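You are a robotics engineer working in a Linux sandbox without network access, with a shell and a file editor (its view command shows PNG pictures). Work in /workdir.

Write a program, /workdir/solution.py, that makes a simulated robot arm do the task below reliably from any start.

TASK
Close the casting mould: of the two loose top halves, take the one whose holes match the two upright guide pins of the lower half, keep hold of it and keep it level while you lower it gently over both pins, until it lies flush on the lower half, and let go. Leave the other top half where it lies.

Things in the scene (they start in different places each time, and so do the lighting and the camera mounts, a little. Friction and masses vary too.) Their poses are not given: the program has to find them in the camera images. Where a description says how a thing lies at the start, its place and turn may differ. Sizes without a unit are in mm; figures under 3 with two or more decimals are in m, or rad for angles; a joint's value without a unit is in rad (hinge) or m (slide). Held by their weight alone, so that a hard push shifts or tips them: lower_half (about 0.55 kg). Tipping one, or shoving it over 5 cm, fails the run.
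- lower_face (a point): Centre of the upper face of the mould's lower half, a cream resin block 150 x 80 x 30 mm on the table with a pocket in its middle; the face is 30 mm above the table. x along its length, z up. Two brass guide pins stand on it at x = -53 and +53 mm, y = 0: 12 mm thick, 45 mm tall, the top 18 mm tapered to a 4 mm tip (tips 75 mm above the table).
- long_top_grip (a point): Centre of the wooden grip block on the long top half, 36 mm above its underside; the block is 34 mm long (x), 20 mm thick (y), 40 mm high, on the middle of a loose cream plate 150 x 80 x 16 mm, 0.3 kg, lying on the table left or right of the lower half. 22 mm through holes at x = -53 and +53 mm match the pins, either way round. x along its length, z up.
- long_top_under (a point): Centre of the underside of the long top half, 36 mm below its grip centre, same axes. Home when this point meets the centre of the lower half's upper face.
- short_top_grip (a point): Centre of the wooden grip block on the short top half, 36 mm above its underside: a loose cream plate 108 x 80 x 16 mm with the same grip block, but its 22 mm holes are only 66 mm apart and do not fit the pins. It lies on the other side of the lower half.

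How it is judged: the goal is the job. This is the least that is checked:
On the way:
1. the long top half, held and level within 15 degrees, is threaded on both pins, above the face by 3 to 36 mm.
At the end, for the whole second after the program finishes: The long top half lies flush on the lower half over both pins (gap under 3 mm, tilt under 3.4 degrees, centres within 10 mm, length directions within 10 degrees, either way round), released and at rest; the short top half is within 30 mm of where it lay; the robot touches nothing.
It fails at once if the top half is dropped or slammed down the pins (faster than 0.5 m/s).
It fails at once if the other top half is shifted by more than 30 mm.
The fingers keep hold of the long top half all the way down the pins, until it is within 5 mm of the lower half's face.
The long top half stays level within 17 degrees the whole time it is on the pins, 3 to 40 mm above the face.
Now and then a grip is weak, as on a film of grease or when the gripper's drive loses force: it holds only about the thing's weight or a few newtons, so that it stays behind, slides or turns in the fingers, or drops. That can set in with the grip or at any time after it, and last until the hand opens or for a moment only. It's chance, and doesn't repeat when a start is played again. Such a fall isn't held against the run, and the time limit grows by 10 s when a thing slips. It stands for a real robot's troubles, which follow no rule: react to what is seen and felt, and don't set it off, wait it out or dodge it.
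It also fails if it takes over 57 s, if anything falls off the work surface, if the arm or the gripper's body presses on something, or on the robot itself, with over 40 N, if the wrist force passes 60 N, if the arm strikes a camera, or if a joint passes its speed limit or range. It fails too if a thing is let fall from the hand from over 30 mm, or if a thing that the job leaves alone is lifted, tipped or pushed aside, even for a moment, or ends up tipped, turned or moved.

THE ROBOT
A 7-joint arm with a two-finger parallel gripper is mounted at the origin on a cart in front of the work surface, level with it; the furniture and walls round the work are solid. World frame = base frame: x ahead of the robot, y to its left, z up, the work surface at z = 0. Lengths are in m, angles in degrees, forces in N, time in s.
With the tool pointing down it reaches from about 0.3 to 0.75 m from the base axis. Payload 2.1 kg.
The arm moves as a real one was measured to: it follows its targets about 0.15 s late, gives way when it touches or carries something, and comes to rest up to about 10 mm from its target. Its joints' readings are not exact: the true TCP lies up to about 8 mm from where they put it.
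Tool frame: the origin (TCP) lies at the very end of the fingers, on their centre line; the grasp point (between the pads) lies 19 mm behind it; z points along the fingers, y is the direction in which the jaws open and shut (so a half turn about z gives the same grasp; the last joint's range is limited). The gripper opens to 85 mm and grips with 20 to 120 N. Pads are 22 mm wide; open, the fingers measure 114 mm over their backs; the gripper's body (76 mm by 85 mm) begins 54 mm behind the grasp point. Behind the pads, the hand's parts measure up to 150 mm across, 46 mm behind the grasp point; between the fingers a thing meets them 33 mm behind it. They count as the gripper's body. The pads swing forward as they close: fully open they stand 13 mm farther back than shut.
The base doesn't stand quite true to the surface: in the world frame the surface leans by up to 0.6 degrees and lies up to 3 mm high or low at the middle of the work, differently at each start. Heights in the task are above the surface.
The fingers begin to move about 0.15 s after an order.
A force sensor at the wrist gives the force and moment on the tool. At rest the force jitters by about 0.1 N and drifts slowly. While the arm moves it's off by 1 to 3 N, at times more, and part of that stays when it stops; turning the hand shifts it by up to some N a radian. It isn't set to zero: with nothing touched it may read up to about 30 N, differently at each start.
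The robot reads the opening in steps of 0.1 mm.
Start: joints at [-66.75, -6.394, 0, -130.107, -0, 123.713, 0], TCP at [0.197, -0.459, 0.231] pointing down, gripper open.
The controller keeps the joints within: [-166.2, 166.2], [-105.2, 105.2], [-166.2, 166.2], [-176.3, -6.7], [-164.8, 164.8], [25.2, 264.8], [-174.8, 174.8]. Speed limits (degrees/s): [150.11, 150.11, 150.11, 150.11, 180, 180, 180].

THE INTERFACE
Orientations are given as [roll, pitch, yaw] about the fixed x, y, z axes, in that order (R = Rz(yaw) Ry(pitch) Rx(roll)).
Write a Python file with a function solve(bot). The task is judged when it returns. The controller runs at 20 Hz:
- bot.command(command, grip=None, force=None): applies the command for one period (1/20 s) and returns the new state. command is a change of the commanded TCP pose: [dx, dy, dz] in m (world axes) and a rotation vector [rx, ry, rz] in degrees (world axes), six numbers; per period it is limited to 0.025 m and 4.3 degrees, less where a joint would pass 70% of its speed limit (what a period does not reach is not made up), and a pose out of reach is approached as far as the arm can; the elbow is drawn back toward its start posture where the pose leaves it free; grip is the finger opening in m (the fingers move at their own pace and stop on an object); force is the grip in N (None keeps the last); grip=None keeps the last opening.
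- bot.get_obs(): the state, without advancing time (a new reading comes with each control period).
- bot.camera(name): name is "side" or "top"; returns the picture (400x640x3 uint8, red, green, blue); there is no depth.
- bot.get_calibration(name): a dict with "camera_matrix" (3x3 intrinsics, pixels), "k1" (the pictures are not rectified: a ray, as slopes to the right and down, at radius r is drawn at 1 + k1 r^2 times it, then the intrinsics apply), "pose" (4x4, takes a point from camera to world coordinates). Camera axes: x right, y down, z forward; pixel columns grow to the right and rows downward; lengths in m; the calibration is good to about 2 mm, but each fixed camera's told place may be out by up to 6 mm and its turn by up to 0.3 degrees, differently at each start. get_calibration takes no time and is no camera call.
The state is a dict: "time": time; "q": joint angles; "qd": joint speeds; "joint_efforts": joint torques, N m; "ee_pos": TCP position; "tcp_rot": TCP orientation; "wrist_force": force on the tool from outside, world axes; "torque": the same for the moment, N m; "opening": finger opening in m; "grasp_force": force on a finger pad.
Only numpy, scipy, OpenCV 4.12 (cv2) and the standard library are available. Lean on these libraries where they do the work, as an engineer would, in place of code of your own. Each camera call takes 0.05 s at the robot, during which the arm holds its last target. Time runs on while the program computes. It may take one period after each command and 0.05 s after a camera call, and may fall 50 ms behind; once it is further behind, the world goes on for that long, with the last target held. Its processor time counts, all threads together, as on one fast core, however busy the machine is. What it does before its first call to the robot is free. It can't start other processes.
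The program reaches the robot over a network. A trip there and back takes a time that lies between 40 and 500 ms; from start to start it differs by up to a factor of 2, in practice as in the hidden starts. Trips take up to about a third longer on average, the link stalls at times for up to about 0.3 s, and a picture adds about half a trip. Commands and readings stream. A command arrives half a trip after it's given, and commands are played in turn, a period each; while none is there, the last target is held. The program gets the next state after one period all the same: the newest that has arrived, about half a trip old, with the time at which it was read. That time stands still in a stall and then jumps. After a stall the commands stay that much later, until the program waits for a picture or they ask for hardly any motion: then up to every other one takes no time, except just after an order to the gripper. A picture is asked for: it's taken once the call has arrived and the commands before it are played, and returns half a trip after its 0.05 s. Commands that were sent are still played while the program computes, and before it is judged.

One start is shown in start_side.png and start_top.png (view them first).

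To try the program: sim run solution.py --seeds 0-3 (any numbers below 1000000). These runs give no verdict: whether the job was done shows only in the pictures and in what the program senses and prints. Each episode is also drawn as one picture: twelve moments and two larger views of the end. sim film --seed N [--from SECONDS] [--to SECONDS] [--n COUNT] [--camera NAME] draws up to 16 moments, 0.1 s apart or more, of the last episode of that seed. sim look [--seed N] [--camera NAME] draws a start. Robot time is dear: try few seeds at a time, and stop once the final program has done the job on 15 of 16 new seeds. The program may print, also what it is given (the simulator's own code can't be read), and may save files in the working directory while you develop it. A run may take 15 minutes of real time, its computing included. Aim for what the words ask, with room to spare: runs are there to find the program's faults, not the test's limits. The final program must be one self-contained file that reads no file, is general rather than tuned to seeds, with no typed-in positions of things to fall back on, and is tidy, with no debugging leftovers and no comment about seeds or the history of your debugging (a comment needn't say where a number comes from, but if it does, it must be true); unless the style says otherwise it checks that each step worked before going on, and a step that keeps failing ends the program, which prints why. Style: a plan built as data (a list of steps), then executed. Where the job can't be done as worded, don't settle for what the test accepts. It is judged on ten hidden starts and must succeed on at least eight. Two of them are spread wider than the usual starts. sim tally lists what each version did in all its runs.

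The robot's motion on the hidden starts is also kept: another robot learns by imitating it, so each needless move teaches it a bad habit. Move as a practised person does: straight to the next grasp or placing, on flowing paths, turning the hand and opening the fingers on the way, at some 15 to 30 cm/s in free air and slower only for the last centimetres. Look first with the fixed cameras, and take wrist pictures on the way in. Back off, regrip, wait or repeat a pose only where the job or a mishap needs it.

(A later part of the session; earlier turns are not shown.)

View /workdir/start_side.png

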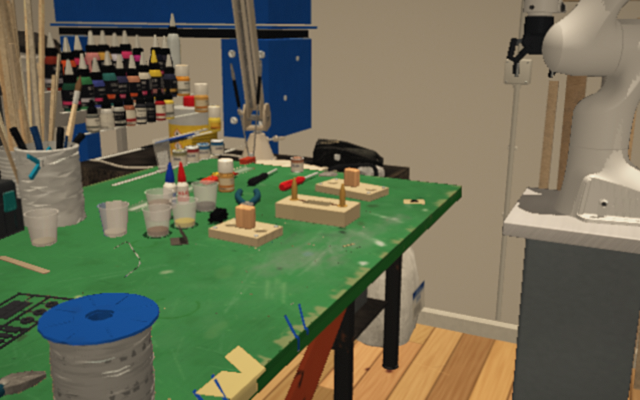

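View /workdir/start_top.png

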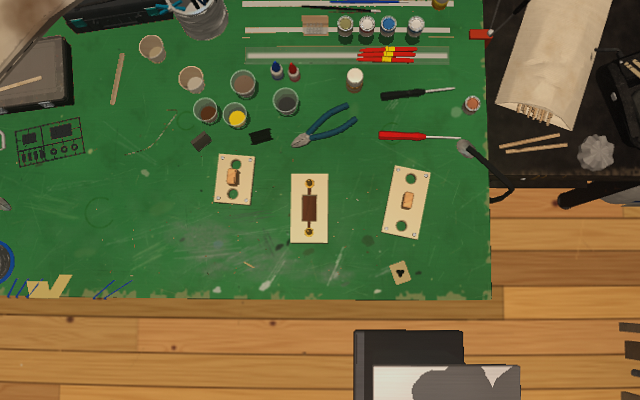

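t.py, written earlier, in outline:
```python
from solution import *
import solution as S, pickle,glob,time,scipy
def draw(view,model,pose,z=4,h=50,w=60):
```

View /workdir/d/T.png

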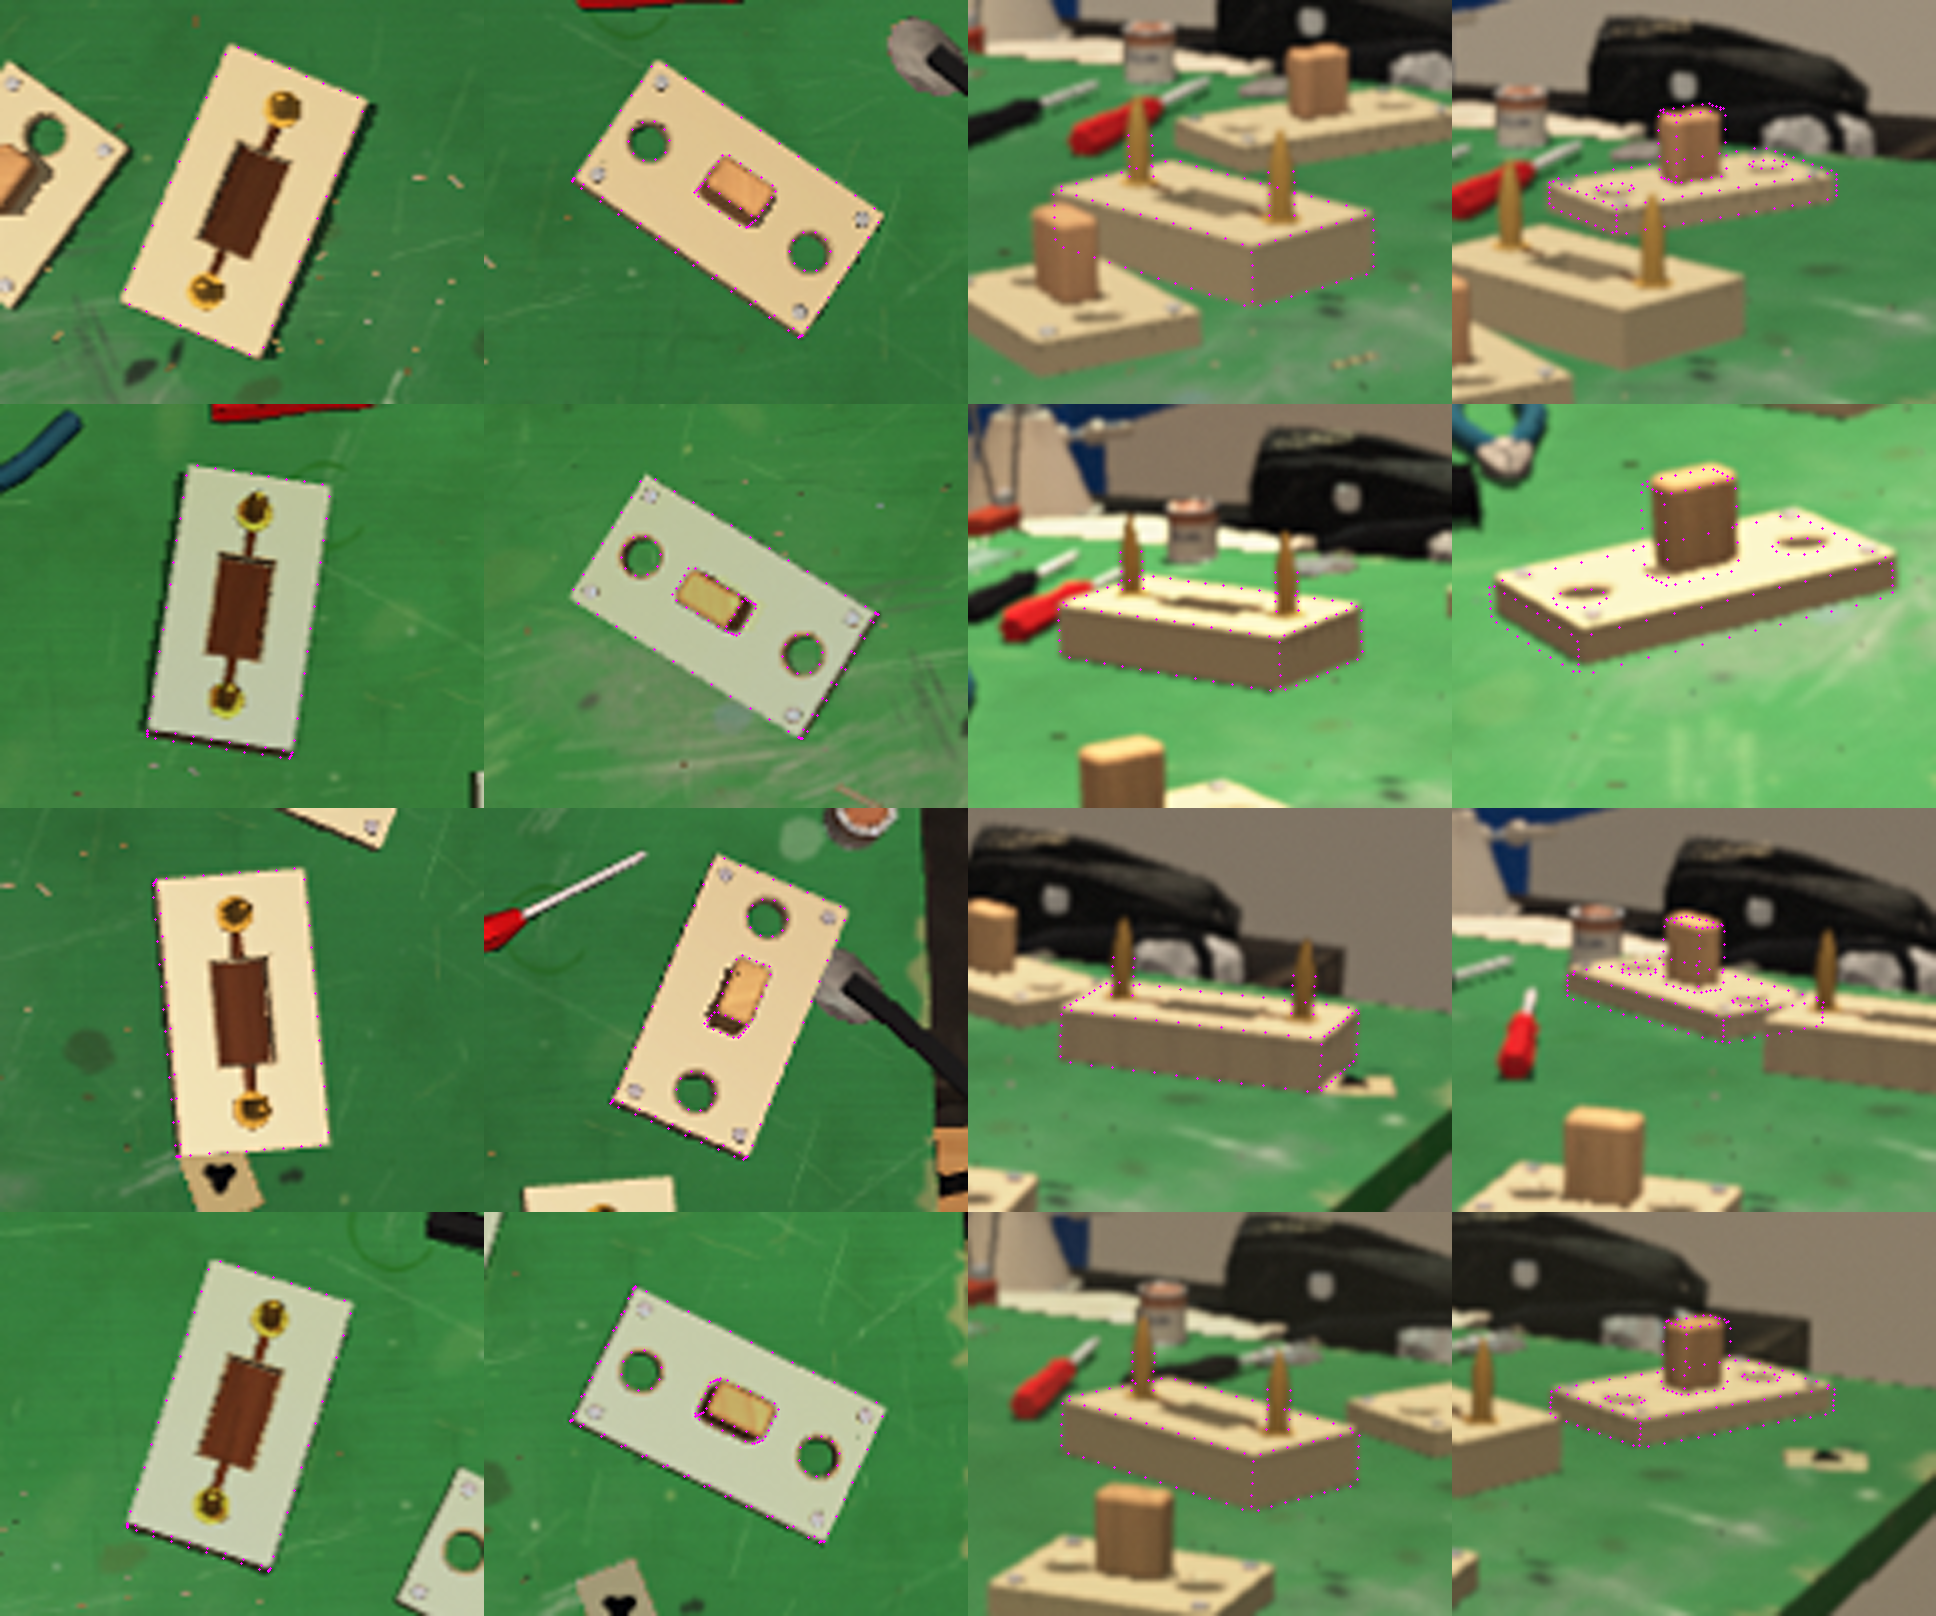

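```bash
cd /workdir; cat > harness.txt <<'E'

import pickle
_solve=solve
DROP=None
class Spy:
    def __init__(s,bot): s.b=bot; s.D={'log':[],'pics':[],'marks':[],'cal':{n:bot.get_calibration(n) for n in('top','side')}}; s.tag=''; s.job=None; s.n=0; s.drop=None
    def get_obs(s): return s.b.get_obs()
    def get_calibration(s,n): return s.b.get_calibration(n)
    def command(s,c,grip=None,force=None):
        s.n+=1
        if DROP and s.drop is None and DROP(s): s.drop=4
        if s.drop: s.drop-=1; grip=.026
        o=s.b.command(c,grip,force); s.D['log'].append((s.tag,s.job.arm.goal.pos.copy(),s.job.arm.trim.copy(),o)); return o
    def camera(s,n):
        im=s.b.camera(n); s.D['pics'].append((s.tag,n,im,s.b.get_obs())); return im
def solve(bot):
    spy=Spy(bot); W={}
    P=lambda p:None if p is None else (p.pos,p.rot.as_quat())
    def wrap(f):
        if f is None: return None
        if f not in W:
            def g(job):
                spy.tag=f.__name__; spy.job=job; spy.n=0
                try: f(job)
                finally: spy.D['marks'].append((f.__name__,bot.get_obs(),dict(lower=P(job.lower),plate=P(job.plate),home=P(job.home),in_hand=P(job.in_hand),off=job.arm_offset,shift=job.side_shift)))
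            g.__name__=f.__name__; W[f]=g
        return W[f]
    ws=lambda s:Step(wrap(s.action),[wrap(r) for r in s.remedy],wrap(s.resume))
    global AFTER_LOST_GRIP
    PLAN[:]=map(ws,PLAN); AFTER_LOST_GRIP=ws(AFTER_LOST_GRIP)
    try:
        _solve(spy)
        print(' '.join('%s@%.1f'%(m[0],m[1]['time']) for m in spy.D['marks']))
        a=spy.job.arm; spy.tag='after'; r=about('z',-.7)
        a.move(Pose(r.apply(level(a.goal.pos))+.2*UP,r*a.goal.rot),speed=.4); spy.camera('side'); spy.camera('top')
    finally: pickle.dump(spy.D,open('d/r_%.5f.pkl'%spy.D['cal']['top']['pose'][0,3],'wb'))
    print('id %.5f'%spy.D['cal']['top']['pose'][0,3])
E
cat solution.py harness.txt > dev.py; sim run dev.py --seeds 4-7
```

```text
seed 4: ran (15.05 s, 0.69 s of it while the program computed)
  peaks (forces smoothed over 0.04 s; joint_speed as a share of its limit): {'wrist_N': 11.14, 'joint_speed': 0.38}
  printed:
    The mould is closed.
    survey@1.0 reach@3.8 grasp@5.3 carry@7.5 align@8.0 lower@10.4 release@11.4 inspect@11.6
    id 0.36980
seed 5: ran (16.62 s, 0.69 s of it while the program computed)
  peaks (forces smoothed over 0.04 s; joint_speed as a share of its limit): {'wrist_N': 5.75, 'joint_speed': 0.35}
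  printed:
    The mould is closed.
    survey@1.0 reach@5.4 grasp@6.8 carry@9.0 align@9.4 lower@11.9 release@13.0 inspect@13.2
    id 0.33652
seed 6: ran (21.28 s, 0.66 s of it while the program computed)
  peaks (forces smoothed over 0.04 s; joint_speed as a share of its limit): {'wrist_N': 6.27, 'joint_speed': 0.33}
  printed:
    'carry' failed: the hand met something on its way
    'lower' failed: the top half did not come to rest on the face
    'inspect' failed: the top half is not seen flush on the lower half
    'inspect' failed: the top half is not seen flush on the lower half
    'inspect' failed: the top half is not seen flush on the lower half
    Giving up, 'inspect' failed 4 times: the top half is not seen flush on the lower half
    survey@0.9 reach@5.2 grasp@6.6 carry@6.6 lift_off@8.0 align@8.3 lower@12.3 lift_off@13.5 align@13.9 lower@16.3 release@17.3 inspect@17.6 inspect@17.8 inspect@17.9 inspect@18.1
    id 0.35392
seed 7: ran (14.56 s, 0.66 s of it while the program computed)
  peaks (forces smoothed over 0.04 s; joint_speed as a share of its limit): {'wrist_N': 5.93, 'joint_speed': 0.24}
  printed:
    The mould is closed.
    survey@0.9 reach@3.9 grasp@5.2 carry@7.3 align@7.6 lower@9.9 release@11.0 inspect@11.1
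    id 0.35463
seed 4 drawn, picture: /workdir/pics/film_11_4.png
seed 5 drawn, picture: /workdir/pics/film_11_5.png
seed 6 drawn, picture: /workdir/pics/film_11_6.png
seed 7 drawn, picture: /workdir/pics/film_11_7.png
4 run
```

```bash
cd /workdir; cat > lg.py <<'E'
import pickle,sys,numpy as np
np.set_printoptions(precision=1,suppress=True,linewidth=200,floatmode='fixed')
D=pickle.load(open(f'd/r_{sys.argv[1]}.pkl','rb')); a,b,k=map(float,sys.argv[2:5]); f0=D['log'][0][3]
for t,g,tr,o in D['log'][::int(k)]:
    if a<=o['time']<=b: print(t,'%.2f'%o['time'],g*1e3,(o['ee_pos']-g)*1e3,tr*1e3,(o['tcp_rot']-[180,0,0]+180)%360-180,o['wrist_force']-f0['wrist_force'],'%.1f %.0f'%(o['opening']*1e3,o['grasp_force']))
E
cat > ev.py <<'E'
from t import *
import sys,os
U=lambda p:Pose(p[0],Rotation.from_quat(p[1]))
H=lambda o:Pose(o['ee_pos'],Rotation.from_euler('xyz',o['tcp_rot'],degrees=True))
if __name__=='__main__':
  L=[]
  for f in sorted(glob.glob('d/r_*.pkl'),key=os.path.getmtime)[-int(sys.argv[1]):]:
    D=pickle.load(open(f,'rb')); M={m[0]:m for m in D['marks']}; pic={(p[0],p[1]):p for p in D['pics']}
    if 'inspect' not in M: print(f,'incomplete'); continue
    J=M['align'][2]; lo=U(J['lower']); home=U(J['home']); V=lambda k,n:View(pic[k,n][2],D['cal'][n],J['shift']*(n=='side'))
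    top=V('after','top'); fin,sc=fit_lying([top],TOP_HALF_EDGES,home,.01)
    hand=H(pic['align','side'][3]).moved(J['off']); ex=hand@U(M['grasp'][2]['in_hand']); me=hand@U(J['in_hand']); side=V('align','side')
    seat=H(M['lower'][1]).moved(J['off'])@U(J['in_hand']); R=lo.rot.inv()
    ins=V('inspect','side'); p,s2=fit_from_side(ins,PLATE_EDGES,home.moved(.02*UP),.008,.026)
    print(f[4:11],'final',R.apply(fin.pos-lo.pos)[:2]*1e3,'%.1fdeg %.2f'%(np.degrees(yaw_of(fin.rot*home.rot.inv())),sc),'believed',R.apply(seat.pos-lo.pos)*1e3,'off',M['reach'][2]['off'][:2]*1e3,J['off'][:2]*1e3,'side',(me.pos-ex.pos)*1e3,'%.2f'%side.edge_score(PLATE_EDGES,me)[0],'insp %.1f %.2f'%(p.pos[2]*1e3-30,s2))
    L+=[draw(side,PLATE_EDGES,me,3,40,52),draw(ins,PLATE_EDGES,p,3,40,52),draw(top,TOP_HALF_EDGES[:1],fin,3,40,52)]
  sheet(L,6,'d/T.png')
E
python3 ev.py 4; python3 lg.py 0.35392 4.8 12.5 2;  python3 lg.py 0.36980 3.4 11.5 3
```

View /workdir/d/T.png

View /workdir/pics/film_11_6.png

```text
1.16.1
0.33652 final [0.4 2.7] -0.3deg 0.75 believed [ 1.1  2.4 -1.2] off [ 2.3 -1.4] [ 3.3 -1.7] side [-2.6 -1.3  2.6] 0.47 insp -0.7 0.42
0.35463 final [4.1 0.7] 0.8deg 0.74 believed [2.2 3.1 1.1] off [2.4 1.4] [4.3 1.9] side [-4.5 -2.  -0.1] 0.42 insp 0.8 0.42
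0.36980 final [-2.8  1. ] 0.8deg 0.89 believed [-0.2 -4.  -0.2] off [-3.4  5.9] [-3.1  4. ] side [-12.1  -6.   -3.1] 0.43 insp -1.9 0.37
0.35392 final [ 2.1 13.2] 3.0deg 0.58 believed [ 0.  -1.4  2. ] off [ 1.4 -2.2] [ 3.6 -1.4] side [-0.7 -1.2  3.7] 0.50 insp 17.2 0.22
reach 4.89 [523.9 442.4  85.9] [-13.5 -12.3  23.9] [ 0.2 -0.4 -4.9] [ 1.2 -1.5 39.6] [-0.8  0.2  0.0] 60.0 0
reach 4.99 [523.9 442.5  83.0] [-9.3 -3.2  9.5] [ 0.3 -0.4 -4.8] [ 1.2 -1.0 39.6] [-1.0 -0.6 -0.7] 60.0 0
grasp 5.26 [523.8 442.8  80.2] [-1.5 -0.2 -6.4] [ 0.8 -0.4 -4.1] [ 0.5 -0.2 39.5] [-2.3 -1.4 -0.5] 60.0 0
grasp 5.36 [523.4 443.4  72.9] [0.1 0.2 3.3] [ 1.1 -0.5 -2.4] [ 0.4 -0.3 39.5] [-1.7 -0.8 -0.1] 60.0 0
grasp 5.46 [523.1 443.9  65.2] [ 1.1 -0.7 11.1] [ 1.2 -0.8 -1.1] [ 0.1 -0.2 39.5] [-1.8 -1.1  0.6] 60.0 0
grasp 5.56 [522.9 444.2  57.5] [ 1.3 -2.9 15.9] [ 1.1 -0.8 -0.8] [-0.4  0.0 39.6] [-1.6 -1.5  1.1] 60.0 0
grasp 5.66 [522.7 444.5  49.7] [ 0.2 -5.1 17.8] [ 1.0 -0.3 -0.7] [-0.8  0.5 39.7] [-1.6 -0.7  0.9] 60.0 0
grasp 5.76 [522.6 444.6  42.0] [-1.9 -7.4 17.8] [ 1.1  0.8 -0.6] [-1.1  1.2 39.7] [-2.8 -0.8  0.5] 60.0 0
grasp 5.86 [522.6 444.7  34.3] [-3.9 -8.8 17.6] [ 1.7  2.4 -0.6] [-1.3  1.7 39.6] [-2.4 -1.1 -0.1] 60.0 0
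grasp 5.96 [522.5 444.7  28.8] [-4.3 -8.2 15.5] [ 2.7  4.1 -0.6] [-1.2  1.7 39.4] [-2.0 -1.0  0.5] 60.0 0
grasp 6.06 [522.5 444.7  28.0] [-4.0 -6.9  9.0] [ 3.6  5.8 -0.5] [-1.1  1.6 39.2] [-2.2 -1.2  0.3] 60.0 0
grasp 6.16 [522.5 444.7  28.0] [-3.2 -5.2  2.6] [ 4.5  7.3 -0.5] [-0.9  1.4 39.0] [-2.0 -1.1 -0.6] 60.0 0
grasp 6.26 [522.5 444.7  28.0] [-1.7 -3.0 -0.4] [ 5.1  8.3 -0.5] [-0.8  1.1 38.7] [-2.0 -0.8 -0.2] 57.6 0
grasp 6.36 [522.5 444.7  28.0] [-0.2 -0.9  0.1] [ 5.4  8.8 -0.4] [-0.7  0.8 38.4] [-2.0 -0.9 -0.1] 43.1 0
grasp 6.46 [522.5 444.7  28.0] [0.9 0.8 1.3] [ 5.4  8.9 -0.5] [-0.6  0.6 38.2] [-2.0 -1.2 -0.0] 28.1 0
grasp 6.56 [522.5 444.7  28.0] [2.1 1.5 2.0] [ 5.4  8.9 -0.5] [-0.5  0.4 38.1] [-1.4 -0.8 -2.7] 19.3 59
lift_off 6.66 [522.5 444.7  29.7] [ 2.0  1.7 -0.0] [ 5.2  8.8 -0.7] [-0.4  0.5 38.1] [-3.3 -2.3  3.5] 19.3 60
lift_off 6.76 [522.5 444.7  35.2] [ 2.2  1.9 -5.4] [ 4.7  8.4 -1.0] [-0.3  0.5 38.1] [-3.0 -2.3  3.1] 19.3 60
lift_off 6.86 [522.5 444.7  42.9] [  2.4   2.1 -13.1] [ 4.2  7.9 -1.4] [-0.3  0.5 38.2] [-2.7 -2.2  2.0] 19.3 60
lift_off 6.96 [522.5 444.7  50.7] [  2.6   2.5 -20.7] [ 3.6  7.5 -1.4] [-0.2  0.4 38.3] [-2.0 -1.4 -2.5] 19.3 59
lift_off 7.06 [522.5 444.7  58.5] [  2.8   3.6 -27.0] [ 3.1  6.8 -1.4] [-0.0  0.3 38.5] [-2.3 -1.0 -4.2] 19.3 59
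lift_off 7.16 [522.5 444.7  66.2] [  4.2   5.4 -29.5] [ 2.4  6.0 -1.1] [ 0.1 -0.1 38.6] [-1.9 -1.4 -4.4] 19.3 59
lift_off 7.26 [522.5 444.7  74.0] [  7.0   7.8 -28.3] [ 1.3  4.7 -0.9] [ 0.2 -0.8 38.8] [-2.0 -1.0 -4.5] 19.3 59
lift_off 7.36 [522.5 444.7  81.8] [  9.3   9.6 -26.6] [-0.3  2.9 -0.7] [ 0.3 -1.5 38.9] [-1.7 -0.7 -2.8] 19.3 59
lift_off 7.46 [522.5 444.7  89.5] [  9.4   9.3 -26.1] [-2.1  1.2 -0.5] [ 0.3 -1.7 39.0] [-1.8 -1.2 -3.9] 19.3 59
lift_off 7.56 [522.5 444.7  97.3] [  7.9   7.6 -26.4] [-3.9 -0.6 -0.3] [ 0.2 -1.5 39.1] [-2.1 -1.7 -4.4] 19.3 59
lift_off 7.66 [522.5 444.7 105.1] [  6.1   5.7 -26.4] [-5.5 -2.2 -0.1] [ 0.1 -1.3 39.1] [-1.6 -0.8 -4.0] 19.3 59
lift_off 7.76 [522.5 444.7 112.8] [  4.3   3.8 -26.0] [-6.7 -3.3  0.1] [ 0.1 -1.1 39.2] [-1.4 -1.4 -4.0] 19.3 59
lift_off 7.86 [522.5 444.7 120.2] [  2.6   2.0 -25.1] [-7.6 -4.0  0.3] [-0.0 -0.8 39.2] [-1.8 -1.0 -3.8] 19.3 59
lift_off 7.96 [522.5 444.7 123.0] [  1.2   0.5 -19.7] [-8.1 -4.4  0.5] [-0.1 -0.6 39.2] [-1.7 -1.5 -3.9] 19.3 59
lower 8.38 [520.7 439.0 122.0] [-1.1  2.4 -6.2] [-8.0 -4.1  1.3] [-0.2  0.0 39.2] [-2.2 -1.2 -3.9] 19.3 59
lower 8.48 [518.8 433.3 121.0] [ 0.4  7.4 -5.9] [-7.3 -3.4  2.9] [-0.2  0.1 39.1] [-2.0 -0.3 -3.3] 19.3 59
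lower 8.58 [516.9 427.6 120.0] [ 2.0 10.5 -6.1] [-6.8 -2.8  4.6] [ 0.0  0.4 37.3] [-1.9 -0.2 -3.4] 19.3 59
lower 8.68 [515.0 422.0 119.0] [ 3.7 10.9 -5.8] [-6.7 -2.7  6.1] [ 0.1  0.7 33.9] [-1.8 -1.0 -3.4] 19.3 59
lower 8.78 [513.1 416.3 118.0] [ 4.5 10.8 -4.1] [-6.7 -2.5  7.7] [-0.0  0.9 29.8] [-1.2 -0.5 -3.3] 19.3 59
lower 8.88 [511.2 410.6 117.0] [ 4.2 10.6 -1.8] [-6.7 -2.4  8.9] [-0.2  1.2 25.4] [-2.1 -0.4 -3.6] 19.3 59
lower 8.98 [509.3 404.9 116.0] [ 3.3 10.3  0.6] [-6.6 -2.2  9.6] [-0.4  1.4 20.9] [-1.5 -0.3 -3.4] 19.3 59
lower 9.08 [507.4 399.2 115.0] [2.2 9.6 2.3] [-6.6 -2.0  9.9] [-0.6  1.7 16.4] [-1.4 -0.1 -3.6] 19.3 59
lower 9.18 [505.5 393.5 114.0] [1.1 8.6 3.4] [-6.4 -1.8  9.9] [-0.9  2.0 11.8] [-1.5 -1.0 -3.1] 19.3 59
lower 9.28 [503.6 387.8 113.0] [0.6 8.0 3.9] [-6.3 -1.6  9.7] [-1.2  2.2  7.2] [-1.8 -0.4 -4.1] 19.3 59
lower 9.38 [501.7 382.1 112.0] [0.5 7.9 3.8] [-6.1 -1.3  9.4] [-1.4  2.2  2.7] [-0.9 -0.6 -4.4] 19.3 59
lower 9.48 [499.8 376.4 111.0] [0.6 8.1 3.3] [-5.9 -1.0  9.2] [-1.6  2.1 -0.7] [-1.5  0.3 -4.1] 19.3 59
lower 9.58 [497.9 370.7 110.0] [0.7 8.3 2.9] [-5.7 -0.7  9.0] [-1.7  2.1 -2.6] [-1.4 -0.0 -4.1] 19.3 59
lower 9.68 [496.0 365.0 109.0] [0.8 8.7 2.6] [-5.5 -0.5  9.0] [-1.8  2.0 -3.4] [-1.4 -0.2 -4.1] 19.3 59
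lower 9.78 [494.2 359.3 108.0] [0.8 9.2 2.4] [-5.4 -0.2  9.0] [-1.8  2.0 -3.8] [-1.4  0.0 -3.5] 19.3 59
lower 9.88 [492.3 353.6 104.8] [0.8 9.7 4.6] [-5.2 -0.0  9.0] [-1.8  1.9 -4.1] [-1.3  0.4 -3.8] 19.3 59
lower 9.98 [490.4 347.9  99.8] [ 0.8 10.2  8.4] [-5.0  0.2  9.0] [-1.8  1.7 -4.4] [-1.6  0.1 -4.0] 19.3 59
lower 10.08 [488.5 342.2  94.8] [ 0.7 10.4 11.3] [-4.9  0.3  9.1] [-1.7  1.6 -4.7] [-1.7  0.3 -2.4] 19.3 59
lower 10.18 [486.6 336.5  89.8] [ 0.4 10.2 12.1] [-4.7  0.5  9.2] [-1.5  1.5 -5.1] [-1.3 -0.4 -3.4] 19.3 59
lower 10.28 [484.7 330.9  84.8] [ 0.3  9.9 11.2] [-4.5  0.7  9.2] [-1.4  1.3 -5.5] [-1.5 -0.3 -3.6] 19.3 59
lower 10.38 [482.8 325.2  79.8] [ 0.3 10.0 10.3] [-4.3  0.9  9.3] [-1.3  1.2 -5.9] [-2.0 -0.4 -4.3] 19.3 59
lower 10.48 [480.9 319.5  74.8] [ 0.6 10.2 10.0] [-4.2  1.0  9.3] [-1.1  1.0 -6.2] [-1.5  0.6 -4.0] 19.3 59
lower 10.58 [479.0 313.8  69.8] [ 0.7 10.4 10.0] [-4.2  1.0  9.3] [-0.9  0.9 -6.5] [-1.3 -0.5 -3.6] 19.3 59
lower 10.68 [477.1 308.1  65.4] [ 0.7 10.3  9.7] [-4.2  1.0  9.3] [-0.7  0.8 -6.5] [-1.3 -0.6 -4.5] 19.3 59
lower 10.78 [475.2 302.4  62.1] [ 0.5 10.2  8.2] [-4.2  1.0  9.3] [-0.6  0.8 -6.6] [-1.2 -0.6 -4.0] 19.3 59
lower 10.88 [473.3 296.7  59.7] [ 0.4 10.2  6.0] [-4.2  1.0  9.3] [-0.6  0.8 -6.6] [-1.5 -0.2 -3.7] 19.3 59
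lower 10.98 [471.4 291.0  57.8] [ 0.4 10.3  4.0] [-4.2  1.0  9.3] [-0.6  0.8 -6.6] [-1.8 -0.1 -4.0] 19.3 59
lower 11.08 [469.5 285.3  56.0] [ 0.6 10.5  3.0] [-4.2  1.0  9.3] [-0.5  0.8 -6.6] [-1.6 -0.1 -3.7] 19.3 59
lower 11.18 [467.7 279.6  54.2] [ 0.7 10.7  3.0] [-4.2  1.0  9.3] [-0.5  0.8 -6.6] [-0.7 -0.4 -4.0] 19.3 59
lower 11.28 [465.8 273.9  52.4] [ 0.8 10.7  3.5] [-4.2  1.0  9.3] [-0.5  0.8 -6.6] [-1.8 -0.4 -3.5] 19.3 59
lower 11.38 [463.9 268.2  50.6] [ 0.6 10.7  3.8] [-4.2  1.0  9.3] [-0.5  0.9 -6.6] [-1.6  0.1 -3.9] 19.3 59
lower 11.48 [462.0 262.5  48.8] [ 0.4 10.7  3.9] [-4.2  1.0  9.3] [-0.4  0.9 -6.6] [-1.0  1.3 -3.1] 19.3 59
lower 11.58 [460.1 256.8  47.0] [ 1.0 12.2  4.4] [-4.2  1.0  9.3] [-0.3  0.8 -6.6] [-0.8  0.9 -3.2] 19.3 59
lower 11.68 [458.2 251.1  45.2] [ 1.0 13.0  4.6] [-4.2  1.0  9.3] [-0.2  0.8 -6.6] [-0.6  1.4 -3.5] 19.3 59
lower 11.78 [456.3 245.5  43.4] [ 0.9 13.1  4.5] [-4.2  1.0  9.3] [-0.2  0.8 -6.6] [-0.9  1.2 -3.1] 19.3 59
lower 11.88 [454.4 239.8  41.6] [ 0.8 12.8  4.4] [-4.2  1.0  9.3] [-0.2  0.8 -6.6] [-1.3  0.9 -3.0] 19.3 59
lower 11.98 [452.5 234.1  39.8] [ 0.7 12.7  4.3] [-4.2  1.0  9.3] [-0.1  0.8 -6.6] [-1.4  0.7 -3.1] 19.3 59
lower 12.08 [450.6 228.4  38.0] [ 0.7 12.7  4.3] [-4.2  1.0  9.3] [-0.1  0.9 -6.6] [-1.5  1.2 -3.2] 19.3 59
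lower 12.18 [448.7 222.7  36.2] [ 0.5 12.9  4.4] [-4.2  1.0  9.3] [-0.1  0.9 -6.6] [-0.9  1.4 -3.5] 19.3 59
lower 12.28 [446.8 217.0  34.4] [ 0.4 12.9  4.4] [-4.2  1.0  9.3] [-0.1  0.9 -6.6] [-1.1  0.8 -3.6] 19.3 59
lift_off 12.38 [446.8 217.0  37.3] [-1.6  7.3 -0.3] [-4.1  1.0  9.3] [-0.1  0.9 -6.5] [-0.9  1.0 -3.4] 19.3 59
lift_off 12.48 [446.8 217.0  44.8] [-3.5  1.9 -9.5] [-3.9  1.1  9.4] [-0.0  1.0 -6.5] [-1.2  0.8 -3.9] 19.3 59
reach 3.44 [445.9  39.7  89.7] [-21.1 -18.7  38.9] [-0.0 -0.2  1.6] [   0.2   -0.9 -116.0] [1.7 1.8 0.8] 60.0 0
reach 3.59 [446.2  40.1  83.0] [-13.3  -4.1  23.4] [ 0.2 -0.2  1.6] [  -0.1   -0.9 -117.0] [0.8 2.6 0.4] 60.0 0
grasp 3.91 [447.0  38.7  76.9] [-7.6 -0.3  5.3] [2.1 0.1 1.6] [  -1.3    0.0 -118.1] [-0.1  0.6 -0.6] 60.0 0
grasp 3.97 [448.2  36.6  65.4] [-7.9  2.0 17.2] [4.1 0.6 1.8] [  -1.2    0.1 -118.1] [ 0.0  0.7 -0.0] 60.0 0
grasp 4.21 [449.0  35.3  53.8] [-6.3  1.6 26.3] [4.1 0.6 1.8] [  -0.5   -0.3 -118.1] [0.1 0.9 0.0] 60.0 0
grasp 4.36 [449.4  34.6  42.2] [-6.6  2.0 33.7] [5.6 0.7 1.4] [  -0.6   -0.2 -118.1] [-0.1  1.1  0.2] 60.0 0
grasp 4.52 [449.6  34.3  30.9] [-5.3  0.3 38.1] [7.2 0.7 1.1] [  -0.3   -0.4 -118.1] [-0.0  1.4  0.5] 60.0 0
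grasp 4.67 [449.6  34.3  28.0] [-5.0 -0.9 28.8] [8.8 0.9 0.8] [  -0.3   -0.4 -118.1] [0.3 1.3 0.0] 60.0 0
grasp 4.82 [449.6  34.3  28.0] [-3.9 -1.4 15.7] [10.4  1.3  0.2] [  -0.3   -0.3 -118.0] [0.1 0.7 0.9] 60.0 0
grasp 4.96 [449.6  34.3  28.0] [-1.8 -1.1  5.2] [11.4  1.7 -2.2] [  -0.3   -0.1 -118.0] [-0.6  1.0 -0.4] 60.0 0
grasp 5.11 [449.6  34.3  28.0] [ 1.2 -0.4  0.8] [11.7  2.0 -3.3] [  -0.3    0.1 -118.0] [-0.1  1.1 -0.5] 49.3 0
grasp 5.26 [449.6  34.3  28.0] [ 3.8 -0.2  1.2] [11.0  2.1 -3.6] [  -0.0    0.0 -117.9] [0.3 0.8 0.2] 26.7 0
carry 5.42 [449.6  34.3  30.9] [ 5.5 -0.2 -1.4] [10.4  2.1 -3.7] [   0.3   -0.1 -117.7] [-3.4  0.9  9.7] 19.3 60
carry 5.56 [449.6  34.3  46.0] [  6.2  -0.2 -16.5] [ 8.6  2.2 -4.2] [   0.4   -0.2 -117.6] [-2.6  0.9 10.0] 19.3 60
carry 5.71 [449.6  34.3  74.0] [  6.9  -0.2 -44.5] [ 6.4  2.2 -4.3] [   0.5   -0.3 -117.5] [-2.4  0.9 10.7] 19.3 60
carry 5.86 [450.4  35.6 106.3] [  6.6  -1.1 -76.4] [ 4.1  2.3 -4.2] [   0.6   -0.3 -117.8] [-1.3  0.4  0.2] 19.3 59
carry 6.01 [455.1  43.4 125.9] [  4.6  -6.9 -90.8] [ 1.5  2.0 -4.2] [   0.6    0.5 -118.4] [-0.1  0.6 -5.3] 19.3 59
carry 6.16 [463.9  58.0 137.1] [ -0.3 -22.4 -77.6] [-0.1  1.6 -4.1] [   1.0    0.9 -118.3] [ 0.2  0.2 -6.1] 19.3 59
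carry 6.31 [474.3  75.4 140.3] [-10.0 -38.6 -43.4] [-0.5  1.8 -3.9] [   1.5    0.5 -113.2] [-0.2 -0.3 -2.7] 19.3 59
carry 6.46 [484.9  93.0 140.4] [-23.0 -46.9 -18.2] [-0.5  1.9 -3.2] [   1.9   -0.1 -103.9] [-1.2 -0.4 -3.1] 19.3 59
carry 6.61 [495.6 110.7 140.4] [-30.4 -48.5  -8.5] [-0.4  2.0 -0.9] [  2.0  -0.4 -93.7] [-0.3  0.4 -3.5] 19.3 59
carry 6.76 [506.2 128.3 140.4] [-34.0 -47.5  -3.9] [-0.3  2.2  1.2] [  2.2  -0.4 -83.3] [-0.9  0.9 -3.8] 19.3 59
carry 6.91 [516.8 146.0 140.4] [-35.0 -45.5  -3.0] [-0.2  2.3  2.4] [  2.2  -0.1 -73.0] [ 0.7  1.0 -3.2] 19.3 59
carry 7.06 [527.4 163.6 140.3] [-34.6 -44.4  -1.8] [-0.0  2.4  3.3] [  2.3  -0.1 -62.6] [-0.1 -0.7 -3.1] 19.3 59
carry 7.21 [540.2 184.8 137.6] [-36.5 -48.0   2.9] [0.1 2.5 3.7] [  2.3  -0.4 -52.0] [ 0.2 -0.9 -3.3] 19.3 59
carry 7.36 [548.8 199.1 128.5] [-34.6 -44.8  13.4] [0.2 2.6 3.4] [  2.2  -0.7 -41.5] [ 0.8 -0.8 -3.1] 19.3 59
carry 7.52 [549.7 200.6 122.4] [-24.3 -27.8  20.1] [0.3 2.7 3.0] [  2.1  -1.1 -30.5] [-0.2 -1.3 -3.0] 19.3 59
lower 8.18 [557.0 205.8 120.9] [-9.1 -1.7 -1.0] [0.9 2.2 3.5] [  1.5  -0.5 -20.9] [ 1.0 -0.7 -3.4] 19.3 59
lower 8.33 [560.8 208.5 119.4] [-11.1  -2.2   2.0] [1.2 1.2 4.2] [  1.6  -0.7 -20.7] [ 0.2 -0.2 -3.7] 19.3 59
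lower 8.48 [561.3 208.8 117.9] [-6.1  0.8  5.0] [1.5 1.0 4.0] [  1.5  -0.9 -20.5] [ 0.4 -0.1 -2.9] 19.3 59
lower 8.63 [561.3 208.8 114.8] [-2.9  1.9  5.6] [2.4 0.4 3.3] [  1.2  -0.7 -20.2] [ 0.7 -0.6 -3.6] 19.3 59
lower 8.78 [561.3 208.8 108.9] [-1.9  1.4  7.9] [ 3.1 -0.2  3.0] [  0.8  -0.4 -20.0] [ 1.0 -0.1 -3.0] 19.3 59
lower 8.93 [561.3 208.8 101.6] [-1.4  0.5 10.8] [ 3.7 -0.6  3.1] [  0.5  -0.3 -19.8] [ 1.2 -0.1 -3.0] 19.3 59
lower 9.08 [561.3 208.8  94.1] [-1.9 -0.6 11.7] [ 4.2 -0.7  3.2] [  0.0   0.1 -19.7] [ 0.9 -0.5 -2.6] 19.3 59
lower 9.23 [561.3 208.8  86.6] [-2.9 -1.6 11.7] [ 4.9 -0.4  3.3] [ -0.5   0.5 -19.6] [ 1.4 -1.1 -3.1] 19.3 59
lower 9.38 [561.3 208.8  79.1] [-2.4 -3.0 13.2] [5.8 0.3 3.3] [ -0.9   0.8 -19.5] [ 2.3 -0.9 -2.4] 19.3 59
lower 9.53 [561.3 208.8  71.6] [-1.6 -3.3 14.4] [5.8 0.3 3.3] [ -1.0   0.8 -19.5] [ 2.3 -1.0 -2.3] 19.3 59
lower 9.68 [561.3 208.8  65.9] [-1.6 -2.8 11.9] [5.8 0.3 3.3] [ -1.1   0.9 -19.4] [ 2.0 -1.1 -2.6] 19.3 59
lower 9.83 [561.3 208.8  62.3] [-1.6 -2.9  7.8] [5.8 0.3 3.3] [ -1.2   0.9 -19.4] [ 2.0 -0.9 -3.4] 19.3 59
lower 9.99 [561.3 208.8  59.6] [-1.6 -2.9  5.4] [5.8 0.3 3.3] [ -1.3   0.8 -19.3] [ 1.4 -0.8 -3.0] 19.3 59
lower 10.13 [561.3 208.8  56.9] [-1.6 -3.0  5.7] [5.8 0.3 3.3] [ -1.4   0.8 -19.3] [ 1.1 -0.5 -3.1] 19.3 59
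lower 10.28 [561.3 208.8  54.2] [-1.2 -2.9  7.7] [5.8 0.3 3.3] [ -1.5   0.6 -19.2] [ 0.1 -0.6 -0.4] 19.3 59
release 10.44 [561.3 208.8  52.4] [-0.7 -2.9  9.1] [5.8 0.3 3.3] [ -1.5   0.5 -19.1] [-0.4 -0.5  1.5] 19.3 59
release 10.58 [561.3 208.8  52.4] [ 0.0 -2.9  8.8] [5.8 0.3 3.3] [ -1.5   0.3 -19.0] [-0.6 -0.6  2.9] 19.3 59
release 10.73 [561.3 208.8  53.2] [-0.2 -3.6  6.3] [5.8 0.3 3.3] [ -1.7   0.3 -19.0] [ 0.7 -0.8 -0.0] 35.0 0
release 10.88 [561.3 208.8  63.0] [-0.4 -4.4 -5.6] [6.0 1.6 1.3] [ -1.8   0.3 -18.9] [ 0.6 -0.4 -0.0] 57.3 0
release 11.03 [561.3 208.8  85.0] [  1.1  -3.6 -26.6] [6.0 3.1 0.1] [ -1.7   0.1 -18.9] [ 0.7 -0.4  0.2] 60.0 0
release 11.18 [561.3 208.8 110.7] [  7.4   0.2 -44.3] [5.0 3.9 0.0] [ -0.9  -0.4 -19.0] [ 0.6 -1.2 -1.4] 60.0 0
release 11.33 [561.3 208.8 124.7] [ 14.3   3.8 -35.0] [2.4 3.3 0.1] [  0.2  -1.4 -19.1] [ 0.5 -0.6 -1.2] 60.0 0
```

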